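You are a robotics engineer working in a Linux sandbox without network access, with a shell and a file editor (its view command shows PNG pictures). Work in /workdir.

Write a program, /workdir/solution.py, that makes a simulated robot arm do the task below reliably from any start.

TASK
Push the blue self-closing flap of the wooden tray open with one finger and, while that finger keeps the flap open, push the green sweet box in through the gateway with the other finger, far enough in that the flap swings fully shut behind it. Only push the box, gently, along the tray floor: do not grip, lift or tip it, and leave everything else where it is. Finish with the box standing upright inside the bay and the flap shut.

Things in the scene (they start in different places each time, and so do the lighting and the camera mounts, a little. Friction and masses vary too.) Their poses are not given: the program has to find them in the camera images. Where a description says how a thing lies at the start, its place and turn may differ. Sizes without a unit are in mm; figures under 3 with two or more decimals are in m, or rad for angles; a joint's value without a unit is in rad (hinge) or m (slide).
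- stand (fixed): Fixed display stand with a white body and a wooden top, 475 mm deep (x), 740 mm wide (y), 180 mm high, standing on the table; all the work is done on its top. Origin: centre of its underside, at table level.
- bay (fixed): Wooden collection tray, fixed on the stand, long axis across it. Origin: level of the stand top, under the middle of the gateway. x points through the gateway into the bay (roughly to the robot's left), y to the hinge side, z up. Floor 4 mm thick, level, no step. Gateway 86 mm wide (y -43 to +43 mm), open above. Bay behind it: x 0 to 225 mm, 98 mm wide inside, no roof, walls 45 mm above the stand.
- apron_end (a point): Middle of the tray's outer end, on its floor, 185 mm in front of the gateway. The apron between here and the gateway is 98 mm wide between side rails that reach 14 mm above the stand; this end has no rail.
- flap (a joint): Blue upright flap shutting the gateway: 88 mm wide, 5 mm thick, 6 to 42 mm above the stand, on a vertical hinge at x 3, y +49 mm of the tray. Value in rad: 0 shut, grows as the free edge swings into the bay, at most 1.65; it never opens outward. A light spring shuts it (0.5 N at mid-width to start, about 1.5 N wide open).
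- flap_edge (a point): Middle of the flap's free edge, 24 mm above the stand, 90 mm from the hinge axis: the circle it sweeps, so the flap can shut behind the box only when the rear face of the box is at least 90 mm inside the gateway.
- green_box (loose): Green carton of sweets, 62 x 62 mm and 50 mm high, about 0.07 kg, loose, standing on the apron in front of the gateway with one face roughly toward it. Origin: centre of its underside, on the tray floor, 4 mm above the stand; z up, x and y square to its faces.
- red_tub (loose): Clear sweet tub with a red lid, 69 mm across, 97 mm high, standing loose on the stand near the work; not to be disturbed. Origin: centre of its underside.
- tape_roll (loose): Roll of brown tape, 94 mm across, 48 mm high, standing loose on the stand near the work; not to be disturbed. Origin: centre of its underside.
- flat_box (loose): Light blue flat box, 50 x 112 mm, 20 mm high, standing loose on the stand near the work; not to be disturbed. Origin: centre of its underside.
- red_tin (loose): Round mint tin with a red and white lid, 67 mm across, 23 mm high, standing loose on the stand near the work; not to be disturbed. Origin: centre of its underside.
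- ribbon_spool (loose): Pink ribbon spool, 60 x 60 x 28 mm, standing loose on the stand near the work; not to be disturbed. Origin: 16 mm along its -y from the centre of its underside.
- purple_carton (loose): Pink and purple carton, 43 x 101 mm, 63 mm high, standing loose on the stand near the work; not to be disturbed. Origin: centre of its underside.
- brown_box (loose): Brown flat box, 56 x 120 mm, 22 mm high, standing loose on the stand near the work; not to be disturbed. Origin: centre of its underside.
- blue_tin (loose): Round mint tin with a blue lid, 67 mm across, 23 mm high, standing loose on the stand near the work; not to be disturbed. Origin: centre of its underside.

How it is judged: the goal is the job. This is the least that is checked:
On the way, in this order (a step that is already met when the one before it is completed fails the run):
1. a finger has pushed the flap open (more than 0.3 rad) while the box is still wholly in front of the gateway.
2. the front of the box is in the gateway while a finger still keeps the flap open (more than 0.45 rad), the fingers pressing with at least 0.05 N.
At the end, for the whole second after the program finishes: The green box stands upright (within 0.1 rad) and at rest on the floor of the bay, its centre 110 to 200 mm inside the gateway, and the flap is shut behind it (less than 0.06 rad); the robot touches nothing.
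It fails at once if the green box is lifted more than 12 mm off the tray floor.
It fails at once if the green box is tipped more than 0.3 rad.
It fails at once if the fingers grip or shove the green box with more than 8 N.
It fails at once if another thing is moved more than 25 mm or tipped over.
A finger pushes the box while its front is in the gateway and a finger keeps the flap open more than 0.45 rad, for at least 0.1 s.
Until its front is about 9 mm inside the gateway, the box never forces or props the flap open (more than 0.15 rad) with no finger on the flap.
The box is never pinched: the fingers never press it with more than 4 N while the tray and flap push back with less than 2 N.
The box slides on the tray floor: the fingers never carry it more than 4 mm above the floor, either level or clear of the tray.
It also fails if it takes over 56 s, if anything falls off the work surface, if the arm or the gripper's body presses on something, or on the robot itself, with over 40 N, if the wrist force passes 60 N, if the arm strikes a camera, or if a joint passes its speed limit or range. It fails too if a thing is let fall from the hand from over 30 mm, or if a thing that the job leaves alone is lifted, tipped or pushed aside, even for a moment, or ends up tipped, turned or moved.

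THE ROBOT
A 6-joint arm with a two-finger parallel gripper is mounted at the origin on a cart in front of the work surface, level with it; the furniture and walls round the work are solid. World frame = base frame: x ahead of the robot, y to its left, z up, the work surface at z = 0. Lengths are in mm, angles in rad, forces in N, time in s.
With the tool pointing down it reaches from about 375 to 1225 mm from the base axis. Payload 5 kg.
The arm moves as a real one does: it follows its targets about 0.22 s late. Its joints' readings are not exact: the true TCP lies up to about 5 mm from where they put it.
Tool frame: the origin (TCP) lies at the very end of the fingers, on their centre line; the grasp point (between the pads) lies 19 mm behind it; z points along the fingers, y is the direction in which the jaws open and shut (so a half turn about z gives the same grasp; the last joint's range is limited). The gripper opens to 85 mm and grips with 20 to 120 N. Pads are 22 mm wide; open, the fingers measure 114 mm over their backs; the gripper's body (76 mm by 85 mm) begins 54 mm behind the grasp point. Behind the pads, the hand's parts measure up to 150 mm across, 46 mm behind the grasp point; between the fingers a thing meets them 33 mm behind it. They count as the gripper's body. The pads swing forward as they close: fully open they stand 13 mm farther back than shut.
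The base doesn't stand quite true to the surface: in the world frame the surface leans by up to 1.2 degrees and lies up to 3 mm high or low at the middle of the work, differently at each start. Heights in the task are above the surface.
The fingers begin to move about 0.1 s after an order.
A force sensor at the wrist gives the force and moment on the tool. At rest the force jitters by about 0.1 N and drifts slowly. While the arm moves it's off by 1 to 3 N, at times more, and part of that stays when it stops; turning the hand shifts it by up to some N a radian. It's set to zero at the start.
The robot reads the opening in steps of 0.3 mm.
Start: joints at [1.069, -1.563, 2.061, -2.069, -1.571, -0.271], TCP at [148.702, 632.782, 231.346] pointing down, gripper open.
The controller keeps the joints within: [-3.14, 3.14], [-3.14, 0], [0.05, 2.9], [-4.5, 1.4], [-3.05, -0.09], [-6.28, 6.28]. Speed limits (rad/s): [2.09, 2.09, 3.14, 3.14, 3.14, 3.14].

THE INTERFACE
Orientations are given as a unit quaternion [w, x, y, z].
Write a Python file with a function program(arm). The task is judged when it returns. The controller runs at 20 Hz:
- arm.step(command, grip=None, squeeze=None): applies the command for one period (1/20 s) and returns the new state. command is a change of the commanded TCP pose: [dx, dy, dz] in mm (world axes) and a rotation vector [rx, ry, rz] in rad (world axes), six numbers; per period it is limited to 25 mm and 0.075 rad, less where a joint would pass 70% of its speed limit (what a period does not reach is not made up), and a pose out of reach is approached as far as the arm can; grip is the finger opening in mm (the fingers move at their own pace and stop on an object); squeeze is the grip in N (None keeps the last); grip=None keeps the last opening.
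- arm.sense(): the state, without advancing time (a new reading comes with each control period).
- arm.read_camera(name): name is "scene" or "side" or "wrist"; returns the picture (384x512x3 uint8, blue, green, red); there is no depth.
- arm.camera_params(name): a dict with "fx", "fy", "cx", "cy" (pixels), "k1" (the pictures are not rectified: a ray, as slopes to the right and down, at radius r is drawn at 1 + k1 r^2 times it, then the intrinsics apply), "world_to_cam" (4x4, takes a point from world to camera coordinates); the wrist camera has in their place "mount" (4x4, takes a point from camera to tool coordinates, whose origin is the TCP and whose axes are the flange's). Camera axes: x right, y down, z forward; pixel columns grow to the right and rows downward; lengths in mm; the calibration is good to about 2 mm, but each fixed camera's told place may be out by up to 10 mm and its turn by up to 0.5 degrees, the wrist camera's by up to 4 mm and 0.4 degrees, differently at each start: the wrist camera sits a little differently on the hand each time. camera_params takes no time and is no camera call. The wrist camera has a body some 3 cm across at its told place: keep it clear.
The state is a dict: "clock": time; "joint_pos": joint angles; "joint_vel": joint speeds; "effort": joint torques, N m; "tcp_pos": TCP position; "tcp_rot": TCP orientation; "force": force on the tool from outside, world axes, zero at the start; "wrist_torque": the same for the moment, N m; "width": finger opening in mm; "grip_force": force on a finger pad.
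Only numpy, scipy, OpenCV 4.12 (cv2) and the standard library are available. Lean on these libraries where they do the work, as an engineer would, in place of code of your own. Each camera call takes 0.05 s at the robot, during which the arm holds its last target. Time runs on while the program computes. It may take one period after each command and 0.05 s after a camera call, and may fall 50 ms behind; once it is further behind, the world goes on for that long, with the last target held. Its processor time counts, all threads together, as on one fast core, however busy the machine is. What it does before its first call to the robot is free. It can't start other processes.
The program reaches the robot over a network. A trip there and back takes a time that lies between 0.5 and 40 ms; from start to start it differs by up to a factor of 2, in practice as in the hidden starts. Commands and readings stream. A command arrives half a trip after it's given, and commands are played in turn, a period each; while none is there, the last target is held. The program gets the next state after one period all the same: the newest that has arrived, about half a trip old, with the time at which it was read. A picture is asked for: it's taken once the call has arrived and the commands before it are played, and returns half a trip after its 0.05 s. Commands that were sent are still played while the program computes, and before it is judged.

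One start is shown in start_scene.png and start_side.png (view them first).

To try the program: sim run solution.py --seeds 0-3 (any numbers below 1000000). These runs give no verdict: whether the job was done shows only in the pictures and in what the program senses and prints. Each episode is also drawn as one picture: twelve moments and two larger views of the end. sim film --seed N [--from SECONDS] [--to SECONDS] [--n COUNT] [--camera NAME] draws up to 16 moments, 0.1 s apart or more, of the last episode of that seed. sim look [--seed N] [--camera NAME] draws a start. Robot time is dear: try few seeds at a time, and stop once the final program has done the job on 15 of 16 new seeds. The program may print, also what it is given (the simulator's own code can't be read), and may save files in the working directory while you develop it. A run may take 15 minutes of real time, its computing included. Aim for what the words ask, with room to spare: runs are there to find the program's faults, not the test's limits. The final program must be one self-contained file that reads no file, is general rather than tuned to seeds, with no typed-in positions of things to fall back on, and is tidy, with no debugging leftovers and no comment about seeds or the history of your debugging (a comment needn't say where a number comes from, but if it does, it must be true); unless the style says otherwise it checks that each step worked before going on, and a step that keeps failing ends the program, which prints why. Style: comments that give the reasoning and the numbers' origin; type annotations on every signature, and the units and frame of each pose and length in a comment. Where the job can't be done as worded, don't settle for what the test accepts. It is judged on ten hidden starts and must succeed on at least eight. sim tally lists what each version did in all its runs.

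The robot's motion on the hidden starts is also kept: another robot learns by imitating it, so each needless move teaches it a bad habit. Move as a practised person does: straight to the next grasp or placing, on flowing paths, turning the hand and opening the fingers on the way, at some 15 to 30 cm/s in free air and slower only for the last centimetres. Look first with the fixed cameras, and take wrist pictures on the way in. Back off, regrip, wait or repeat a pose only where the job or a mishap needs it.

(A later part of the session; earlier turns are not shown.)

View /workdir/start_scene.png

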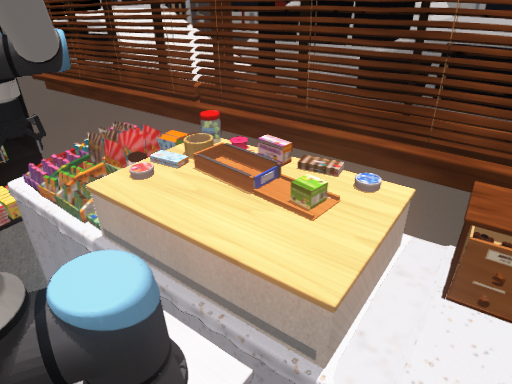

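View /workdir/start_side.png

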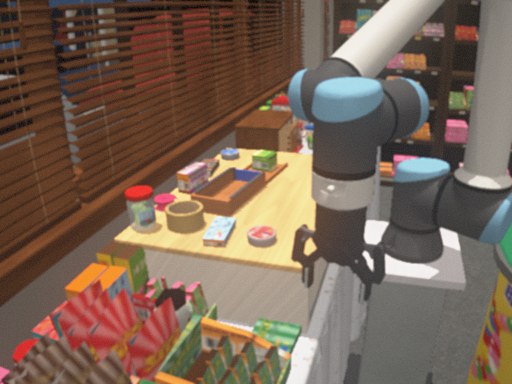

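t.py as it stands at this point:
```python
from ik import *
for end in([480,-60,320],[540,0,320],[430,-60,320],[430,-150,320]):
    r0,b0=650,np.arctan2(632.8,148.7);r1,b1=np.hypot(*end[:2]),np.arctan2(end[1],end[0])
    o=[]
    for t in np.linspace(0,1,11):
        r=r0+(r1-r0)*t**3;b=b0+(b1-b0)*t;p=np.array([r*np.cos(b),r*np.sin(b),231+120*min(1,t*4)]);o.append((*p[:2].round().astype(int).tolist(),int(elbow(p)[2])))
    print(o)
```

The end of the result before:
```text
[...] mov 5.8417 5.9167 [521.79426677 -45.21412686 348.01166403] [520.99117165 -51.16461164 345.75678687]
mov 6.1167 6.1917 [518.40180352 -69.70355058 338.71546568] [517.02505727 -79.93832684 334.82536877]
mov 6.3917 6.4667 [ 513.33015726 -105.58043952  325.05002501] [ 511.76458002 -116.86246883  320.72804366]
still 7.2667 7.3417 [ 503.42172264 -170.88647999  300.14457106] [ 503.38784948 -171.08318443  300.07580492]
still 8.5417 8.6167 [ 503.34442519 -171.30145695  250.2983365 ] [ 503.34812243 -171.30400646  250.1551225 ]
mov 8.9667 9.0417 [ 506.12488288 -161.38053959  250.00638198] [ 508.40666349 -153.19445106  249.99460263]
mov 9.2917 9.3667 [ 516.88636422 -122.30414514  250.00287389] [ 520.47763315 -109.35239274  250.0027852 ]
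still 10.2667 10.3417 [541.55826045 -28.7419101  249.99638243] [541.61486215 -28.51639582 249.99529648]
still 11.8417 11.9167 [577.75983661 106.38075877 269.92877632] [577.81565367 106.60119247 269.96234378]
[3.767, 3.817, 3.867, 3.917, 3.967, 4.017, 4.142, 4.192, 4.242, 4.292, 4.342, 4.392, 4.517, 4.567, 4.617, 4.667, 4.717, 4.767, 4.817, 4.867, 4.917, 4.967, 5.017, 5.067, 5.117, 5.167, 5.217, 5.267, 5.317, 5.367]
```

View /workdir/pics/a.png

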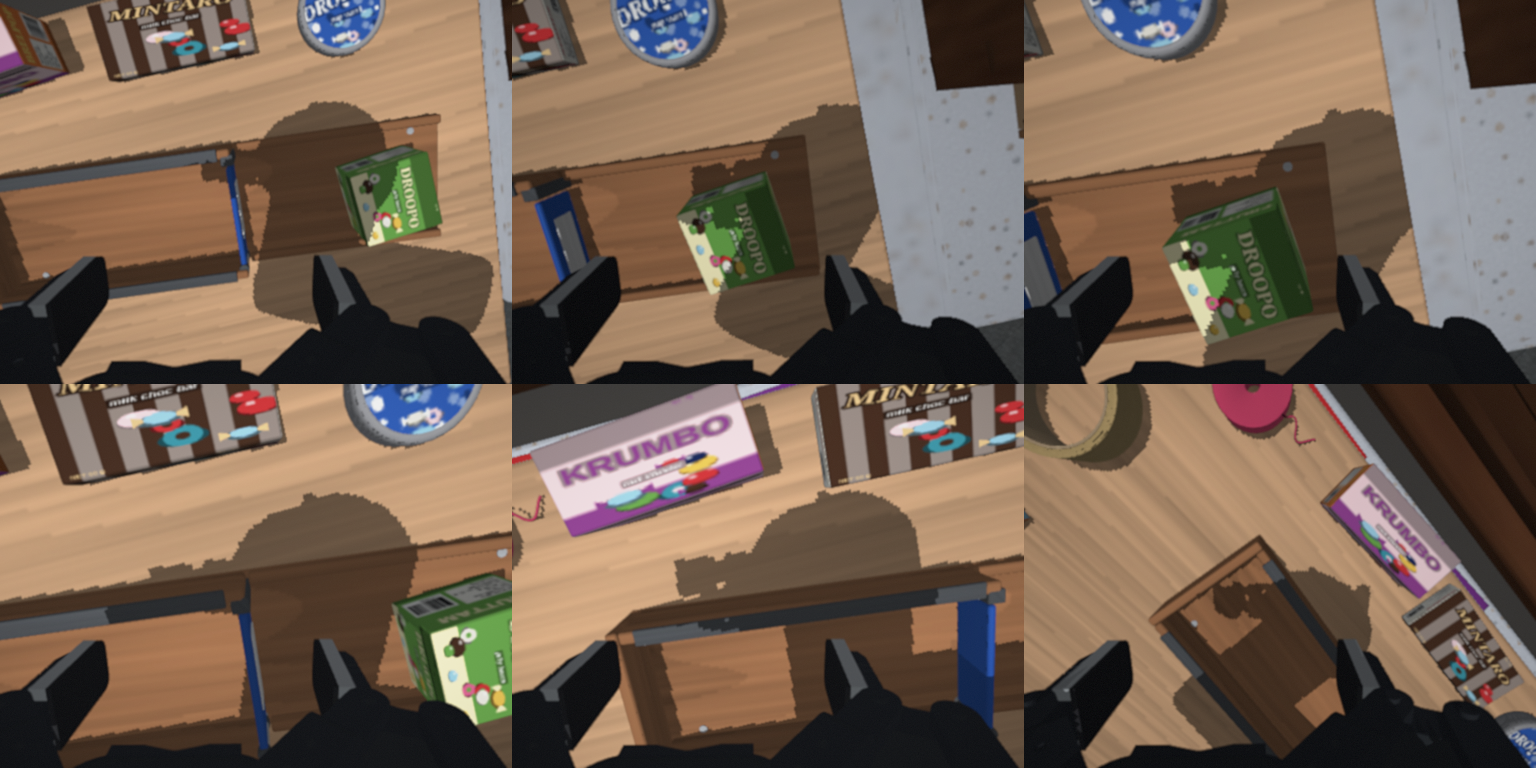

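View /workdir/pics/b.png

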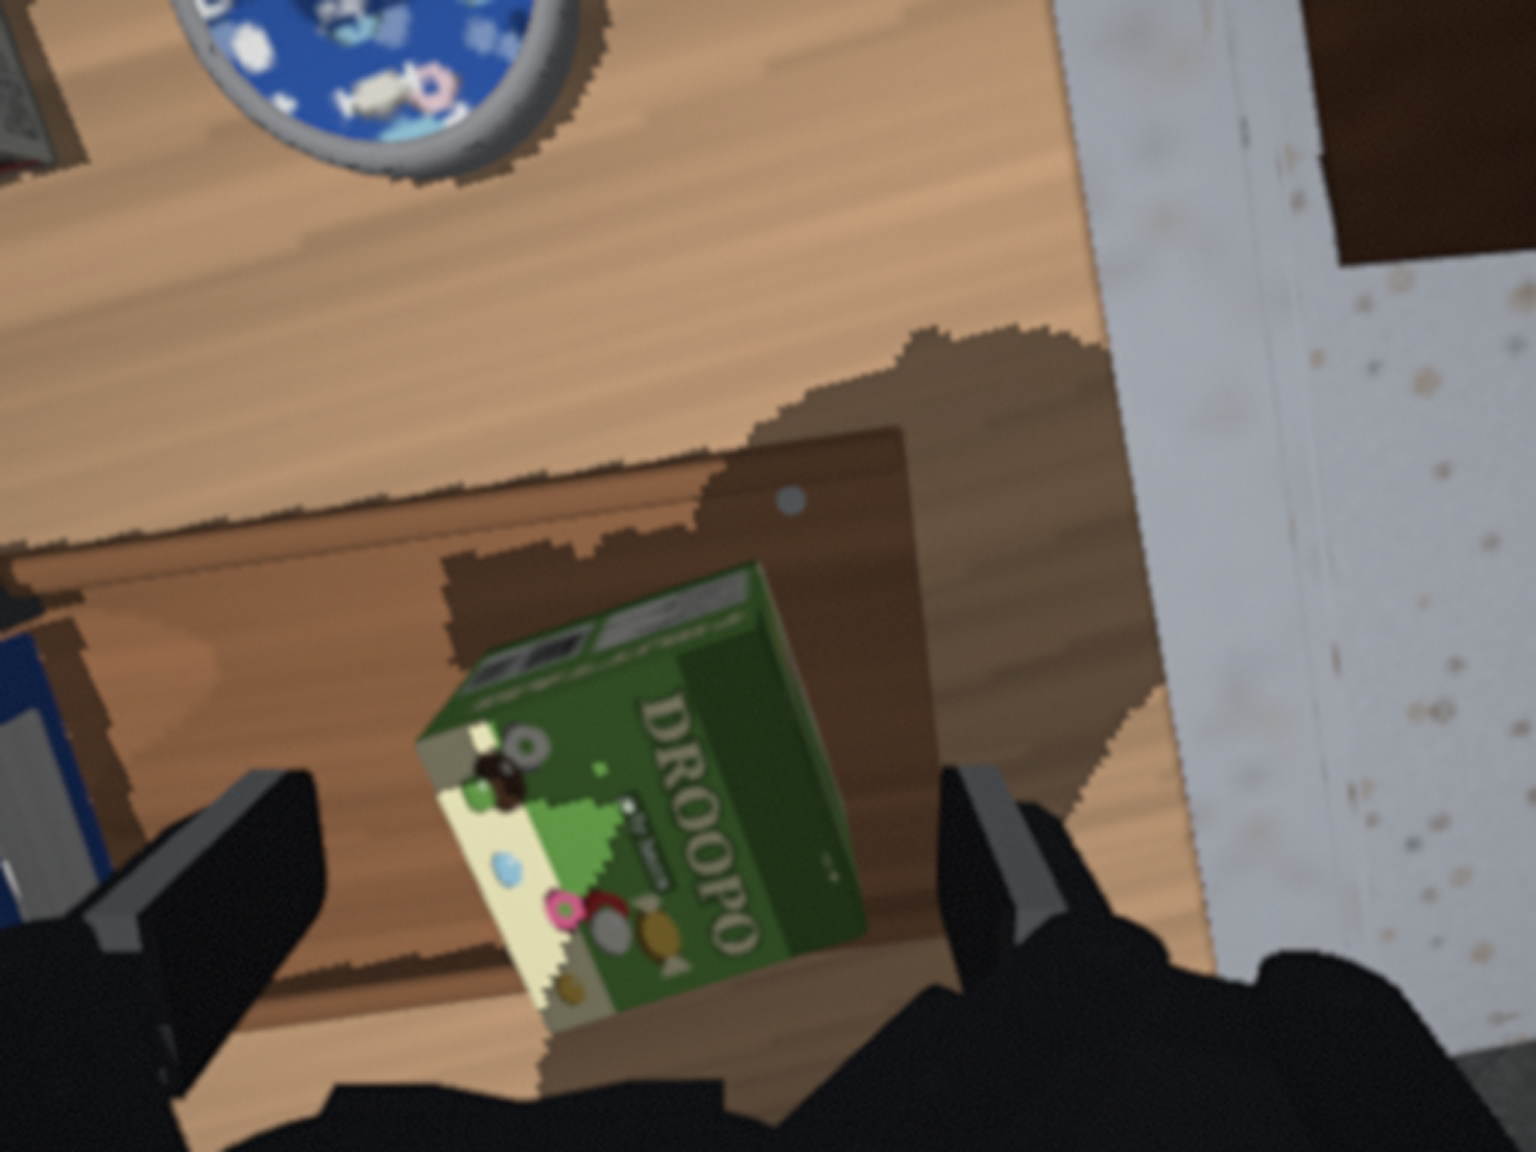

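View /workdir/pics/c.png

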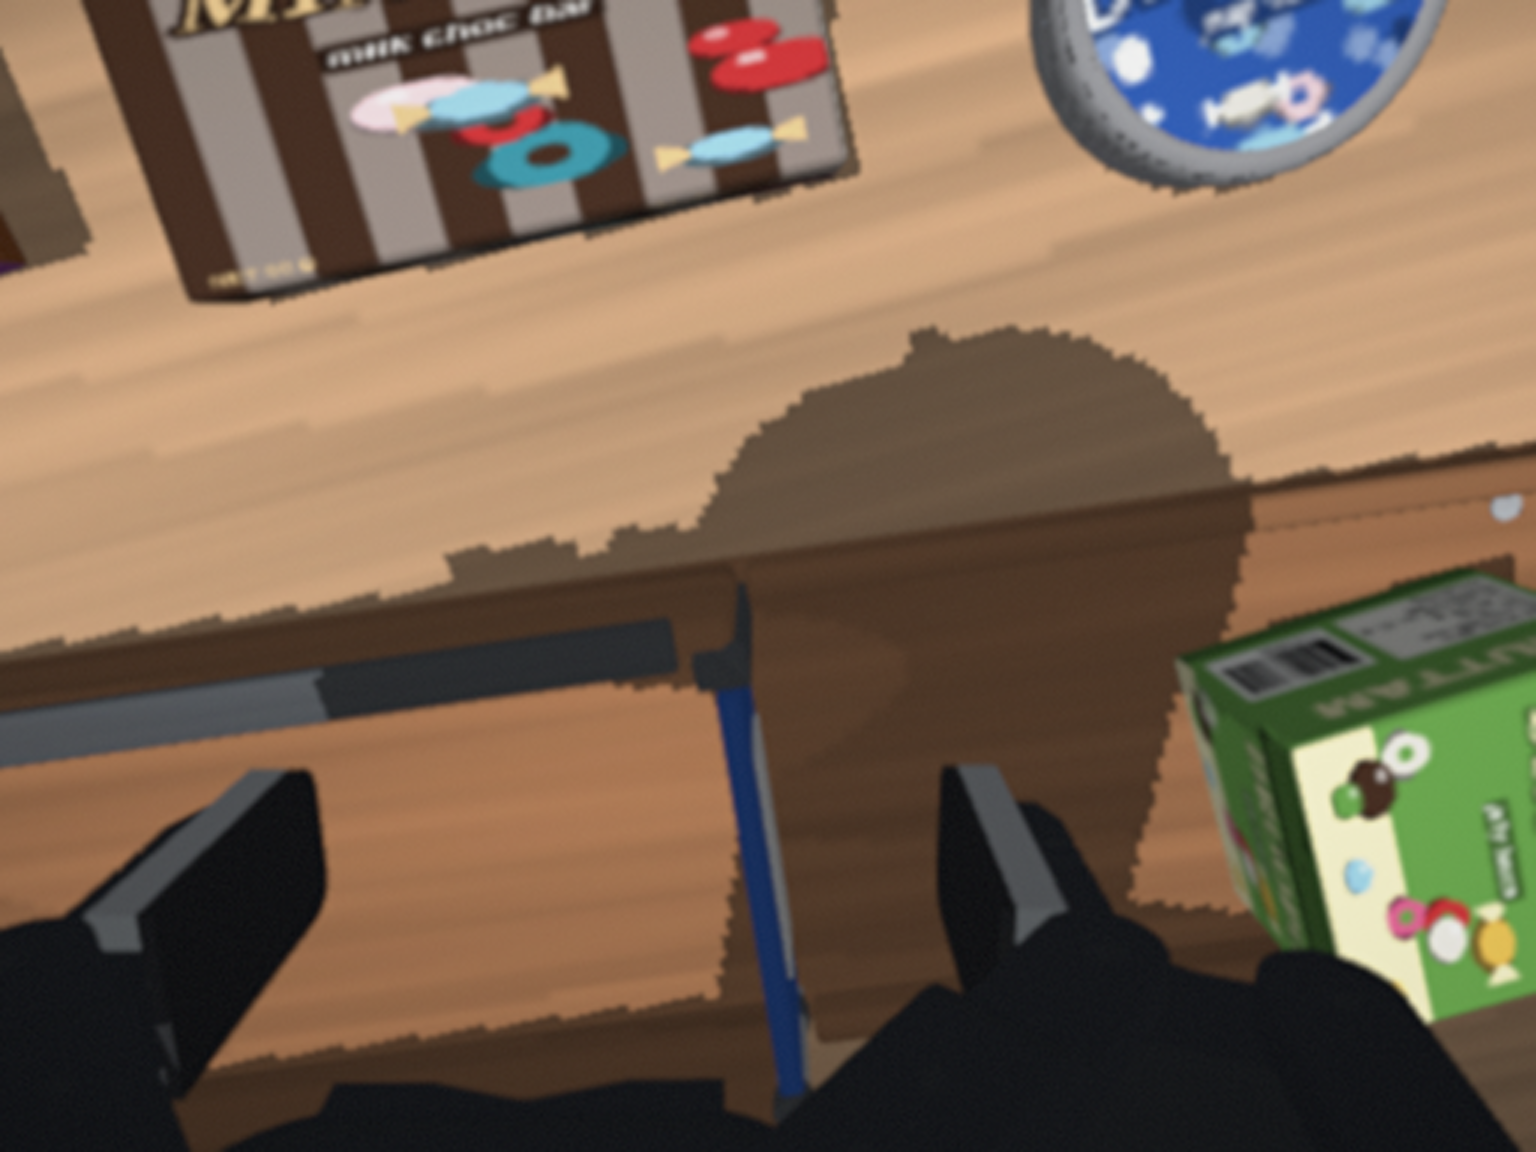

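```bash
cd /workdir; cat > u.py <<'E'
import pickle,numpy as np,cv2
from scipy.spatial.transform import Rotation as Ro
def load(k): return pickle.load(open(f'd/p{k}.pkl','rb'))
def Tof(s):
    T=np.eye(4);T[:3,:3]=Ro.from_quat(s['tcp_rot'],scalar_first=True).as_matrix();T[:3,3]=s['tcp_pos'];return T
def ray(c,T,u,v):
    d=np.array([(u-c['cx'])/c['fx'],(v-c['cy'])/c['fy']]);d=d/(1+c['k1']*d@d)
    r=T[:3,:3]@np.r_[d,1];return T[:3,3],r/np.linalg.norm(r)
def tri(rs):
    A=sum(np.eye(3)-np.outer(r,r) for o,r in rs);b=sum((np.eye(3)-np.outer(r,r))@o for o,r in rs);return np.linalg.solve(A,b)
def proj(c,Tcw,P):
    q=P@Tcw[:3,:3].T+Tcw[:3,3];d=q[...,:2]/q[...,2:];d=d*(1+c['k1']*(d*d).sum(-1,keepdims=True));return d*[c['fx'],c['fy']]+[c['cx'],c['cy']]
E
cat > t.py <<'E'
from u import *
D=load(1);c=D['wrist'][1];W=[x for x in D['w'] if x[0]=='still'];T=[Tof(x[3])@c['mount'] for x in W]
print('screw',tri([ray(c,T[0],410,131),ray(c,T[1],262,154.5),ray(c,T[2],263.2,166.2),ray(c,T[3],501.6,168.7)]))
print('screw2',tri([ray(c,T[0],45.5,274.5),ray(c,T[4],191,345)]))
print('strip',tri([ray(c,T[3],223,206),ray(c,T[4],477,200)]))
print(c['mount'])
def ch(im):
    L=np.log(cv2.GaussianBlur(im.astype('f4'),(0,0),.6)+4)
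    a=L[...,2]-L[...,1];b=L[...,1]-L[...,0]
    return np.hstack([a*200+100,b*200+100]).clip(0,255).astype('u1')
cv2.imwrite('pics/a.png',np.vstack([np.hstack([ch(W[0][1]),ch(W[2][1])]),np.hstack([ch(W[3][1]),ch(D['scene'][0])])]))
cv2.imwrite('pics/b.png',cv2.resize(W[0][1][90:330],None,fx=4,fy=4,interpolation=cv2.INTER_CUBIC))
for u,v in [(101,257),(107,293),(315,255),(313,295),(332,255),(84,257)]:
    o,r=ray(c,c['mount'],u,v);print(u,v,o+r*(-13-o[2])/r[2])
E
python3 t.py
```

View /workdir/pics/a.png

View /workdir/pics/b.png

```text
screw [ 522.93338392 -202.43830523  181.81965085]
screw2 [477.04631928 163.4819473  190.77398514]
strip [554.8076749  -36.28877634 227.47678949]
[[ 1.09541314e-03 -9.63742154e-01 -2.66833020e-01  6.68316944e+01]
 [ 9.99999319e-01  1.16334925e-03 -9.65259539e-05  2.14693388e+01]
 [ 4.03446124e-04 -2.66832732e-01  9.63742772e-01 -1.42131482e+02]
 [ 0.00000000e+00  0.00000000e+00  0.00000000e+00  1.00000000e+00]]
101 257 [  4.94755569 -42.86110856 -13.        ]
107 293 [-11.70190444 -42.2842261  -13.        ]
315 255 [  5.86597434  45.23783501 -13.        ]
313 295 [-12.68829219  45.21709459 -13.        ]
332 255 [  5.88463574  52.23245243 -13.        ]
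84 257 [  4.96344155 -49.790186   -13.        ]
```

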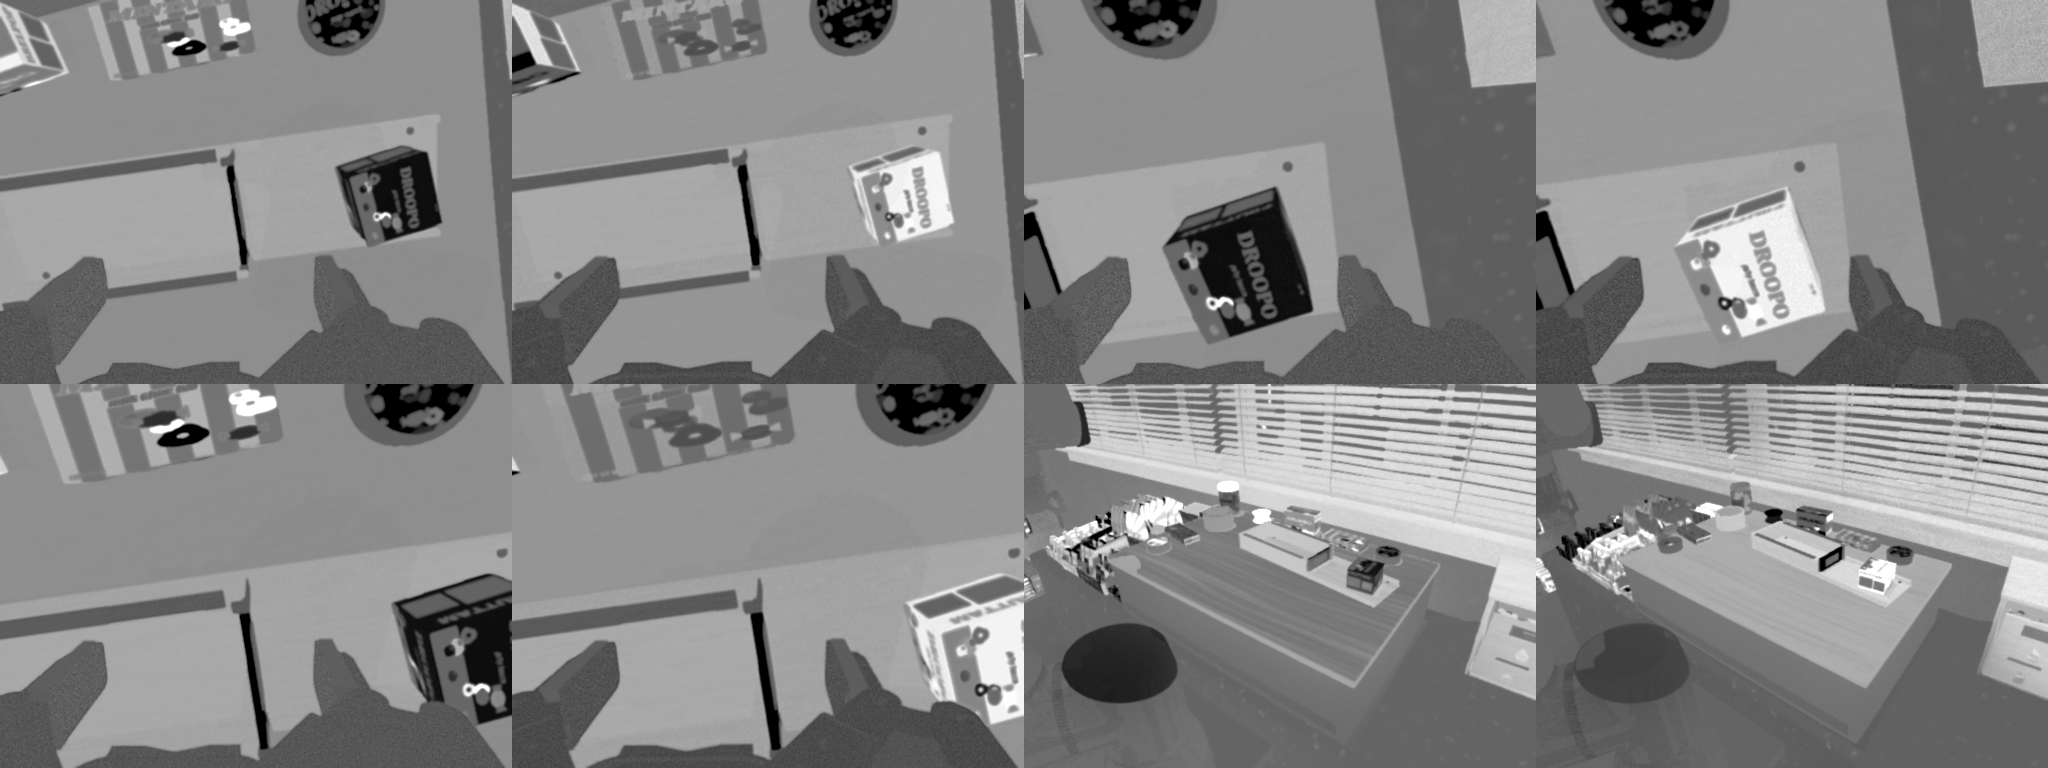

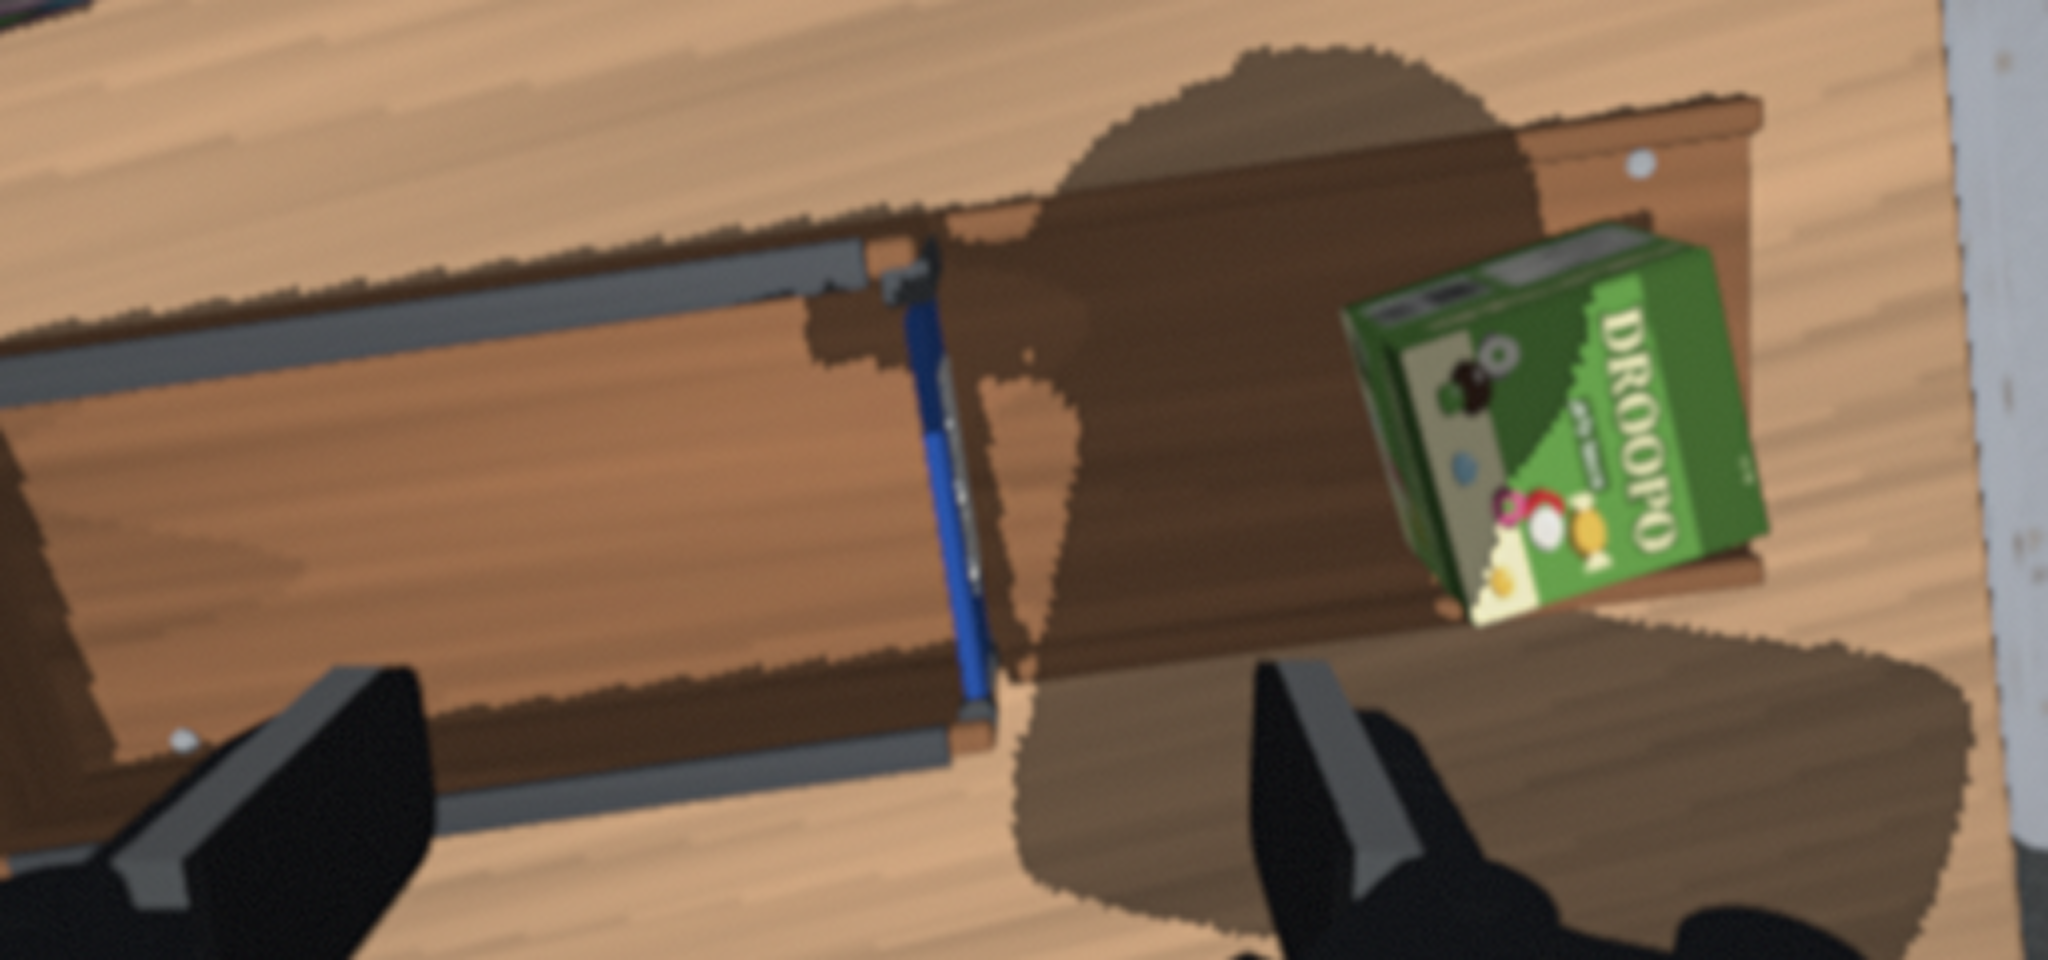

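```bash
cd /workdir; cat > t.py <<'E'
from u import *
D=load(1);c=D['wrist'][1];W=[x for x in D['w'] if x[0]=='still'];T=[Tof(x[3])@c['mount'] for x in W]
def bp(i,u,v,z):
    o,r=ray(c,T[i],u,v);return o+r*(z-o[2])/r[2]
p=bp(0,215,149,227);q=bp(0,0,178.5,227);h=np.arctan2(*(q-p)[1::-1]);print(np.degrees(h),p)
R=Ro.from_euler('z',h).as_matrix()
hinge=bp(0,243.6,267.3,224);print(hinge)
O=hinge-R@[3,49,0];O[2]=182
print(O)
rows=[]
for i,z in[(0,45),(3,45),(4,45),(0,14)]:
    x,y=np.meshgrid(np.arange(250,-200,-.25),np.arange(-70,75,.25))
    P=np.stack([x,y,0*x+z],-1)@R.T+O
    uv=proj(c,np.linalg.inv(T[i]),P).astype('f4')
    im=cv2.remap(cv2.convertScaleAbs(W[i][1],alpha=1.6),uv[...,0],uv[...,1],cv2.INTER_CUBIC)
    for yy in range(-60,71,10):
        for xx in range(-190,250,10): cv2.circle(im,((250-xx)*4,(yy+70)*4),2 if xx%50==0 and yy%50==0 else 1,(255,255,0) if xx%50==0 or yy%50==0 else (0,255,255),-1)
    rows.append(im)
cv2.imwrite('pics/a.png',np.vstack(rows[:2]));cv2.imwrite('pics/b.png',np.vstack(rows[2:]))
# fingers: bearings of the long pad edges
for n,(u,v) in dict(Lin1=(325,890),Lin2=(180,1095),Lout1=(250,772),Lout2=(85,915),Lm1=(290,772),Lm2=(140,912),Rin1=(940,905),Rin2=(962,990),Rout1=(995,766),Rout2=(1065,908)).items():
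    o,r=ray(c,c['mount'],(u-1)/3,(v-1)/3);y={'Li':-42.5,'Lo':-50,'Lm':-43.5,'Ri':42.5,'Ro':50}[n[:2]];print(n,o+r*(y-o[1])/r[1])
E
python3 t.py; for i in $(seq 4 27); do sim look --seed $i >/dev/null; done; python3 -c "
import cv2,numpy as np
I=[cv2.resize(cv2.imread(f'/workdir/pics/look_{i}.png')[110:250,160:410],None,fx=2,fy=2) for i in range(4,28)]
cv2.imwrite('/workdir/pics/c.png',np.vstack([np.hstack(I[k:k+4]) for k in range(0,24,4)]))"
```

View /workdir/pics/a.png

View /workdir/pics/b.png

View /workdir/pics/c.png

```text
83.0596198478202 [555.72908947 -36.46610017 227.        ]
[451.06175014 -30.41905501 224.        ]
[499.34018965 -39.31805937 182.        ]
Lin1 [-13.87592861 -42.5        -12.06443519]
Lin2 [-15.67255914 -42.5        -49.13949962]
Lout1 [  5.1346547  -50.         -13.35524687]
Lout2 [  5.44185376 -50.         -47.68313412]
Lm1 [  6.13363129 -43.5        -15.46653436]
Lm2 [  6.51601387 -43.5        -48.86332754]
Rin1 [ -5.89173626  42.5        -28.40143601]
Rin2 [ -6.53802541  42.5        -44.06468509]
Rout1 [  9.79855681  50.         -21.29415699]
Rout2 [ 10.08777697  50.         -53.82683395]
[ WARN:0@0.006] global loadsave.cpp:275 findDecoder imread_('/workdir/pics/look_4.png'): can't open/read file: check file path/integrity
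Traceback (most recent call last):
  File "<string>", line 3, in <module>
    I=[cv2.resize(cv2.imread(f'/workdir/pics/look_{i}.png')[110:250,160:410],None,fx=2,fy=2) for i in range(4,28)]
                  ~~~~~~~~~~~~~~~~~~~~~~~~~~~~~~~~~~~~~~~~~^^^^^^^^^^^^^^^^^
TypeError: 'NoneType' object is not subscriptable
```

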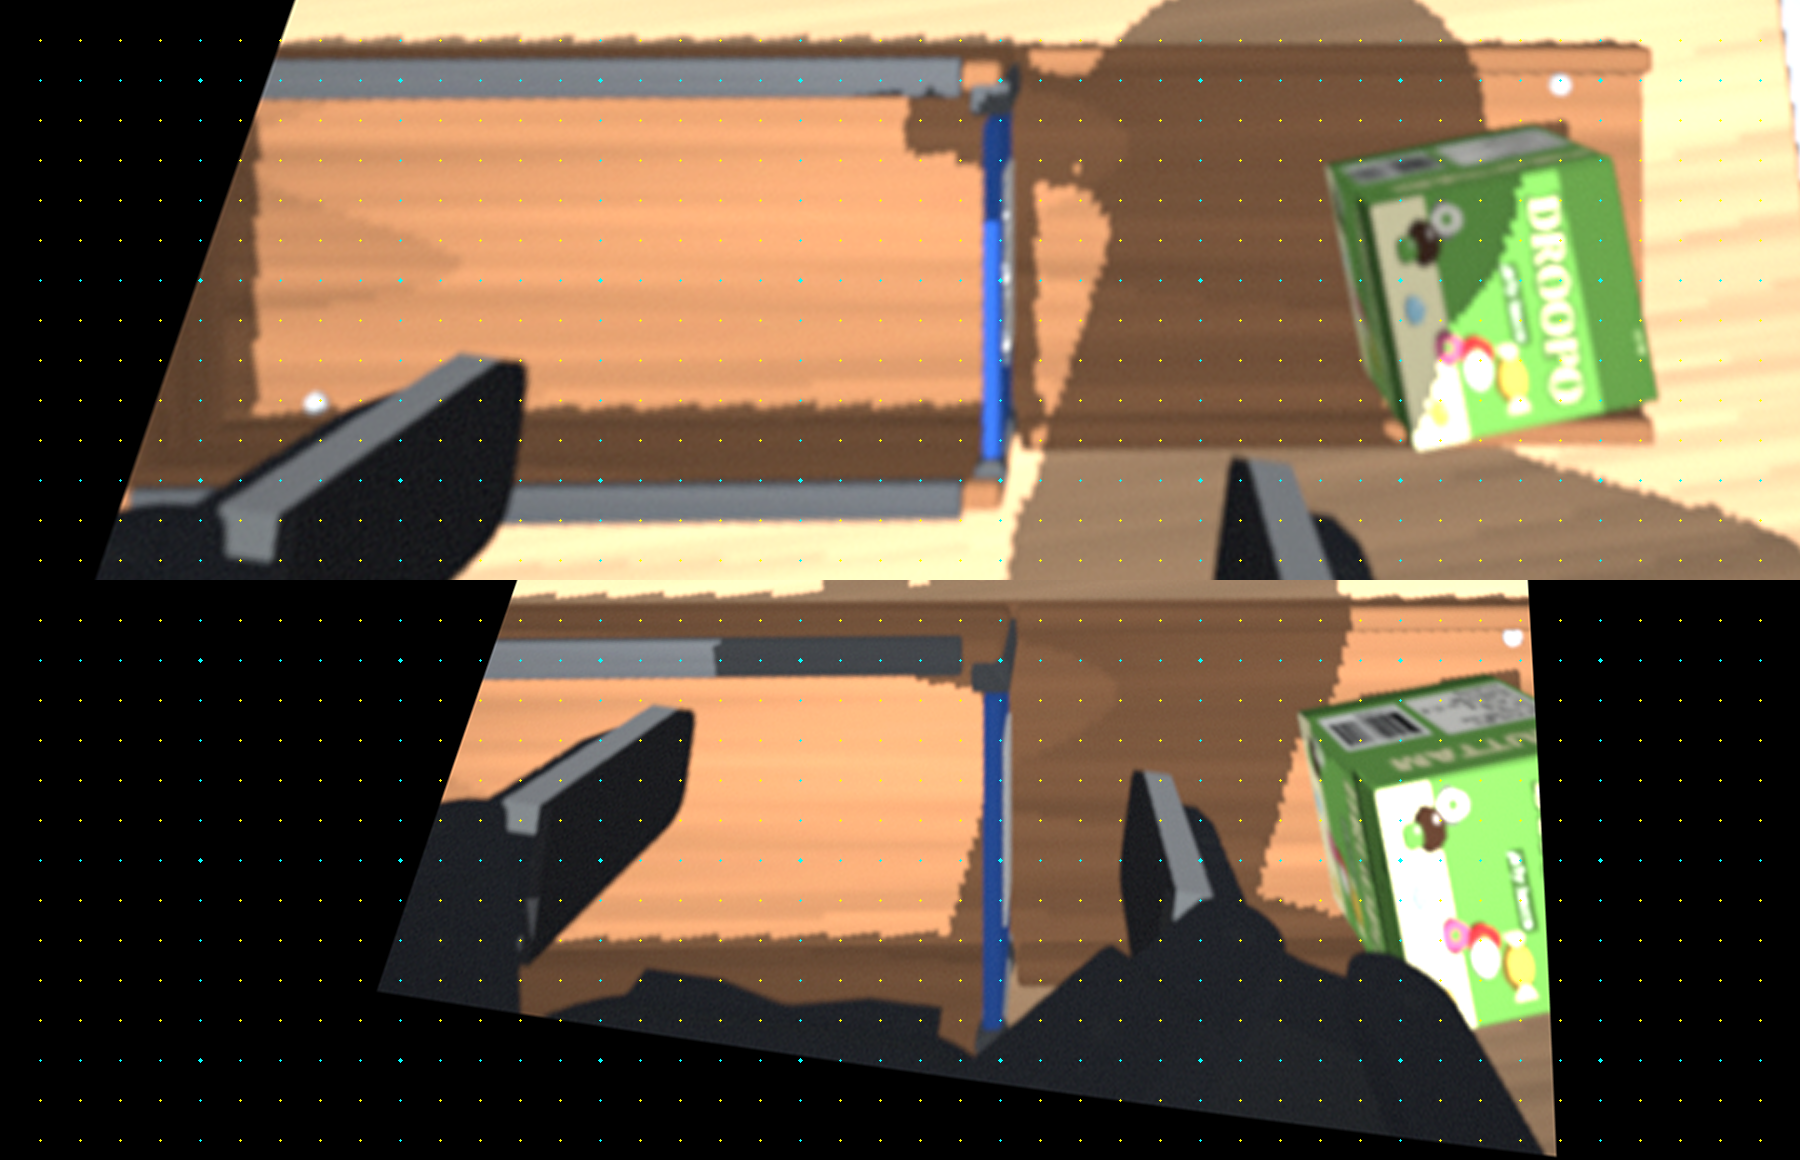

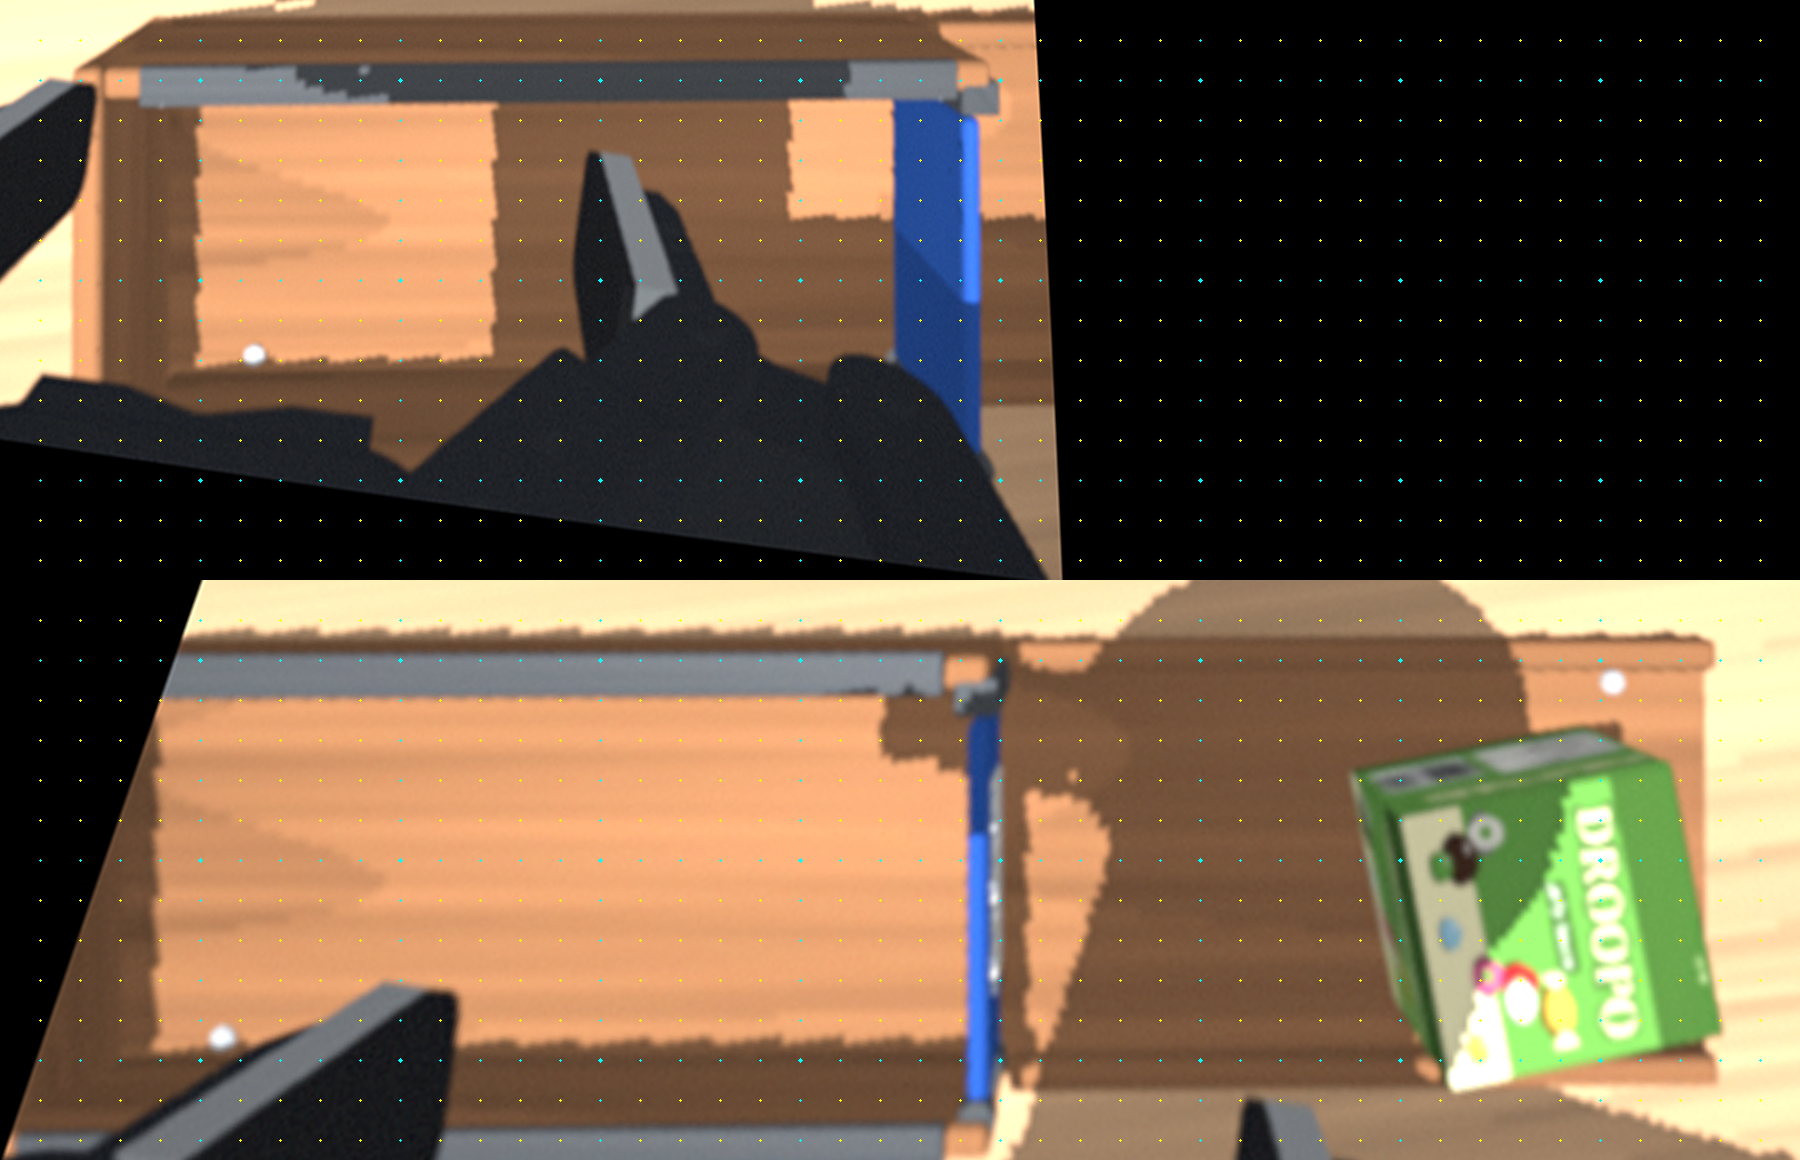

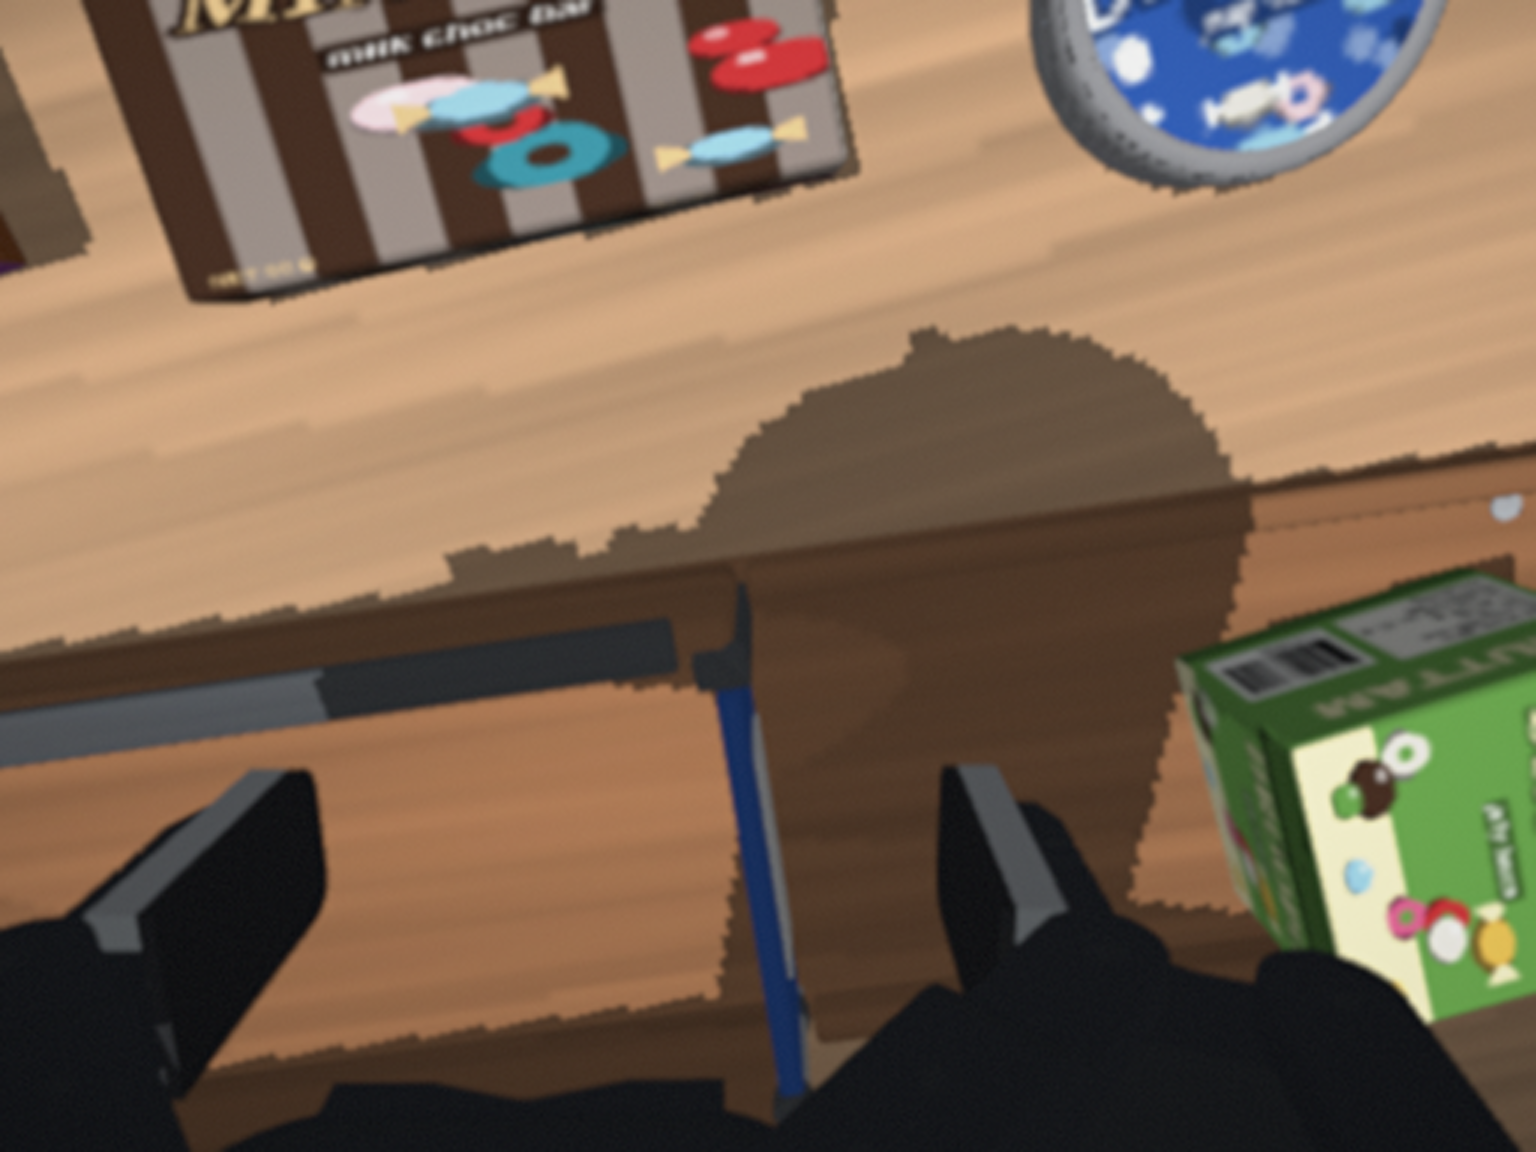

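```bash
cd /workdir; ls pics; sim look --seed 28
```

```text
a.png
b.png
c.png
film_4_0.png
film_4_1.png
film_4_2.png
film_5_0.png
film_6_0.png
look_1.png
look_10.png
look_11.png
look_12.png
look_13.png
look_14.png
look_15.png
look_16.png
look_17.png
look_18.png
look_19.png
look_2.png
look_20.png
look_21.png
look_22.png
look_23.png
look_24.png
look_25.png
look_26.png
look_27.png
look_28.png
look_3.png
look_5.png
look_6.png
look_7.png
look_8.png
look_9.png
part_0_0.png
picture: /workdir/pics/look_29.png
```

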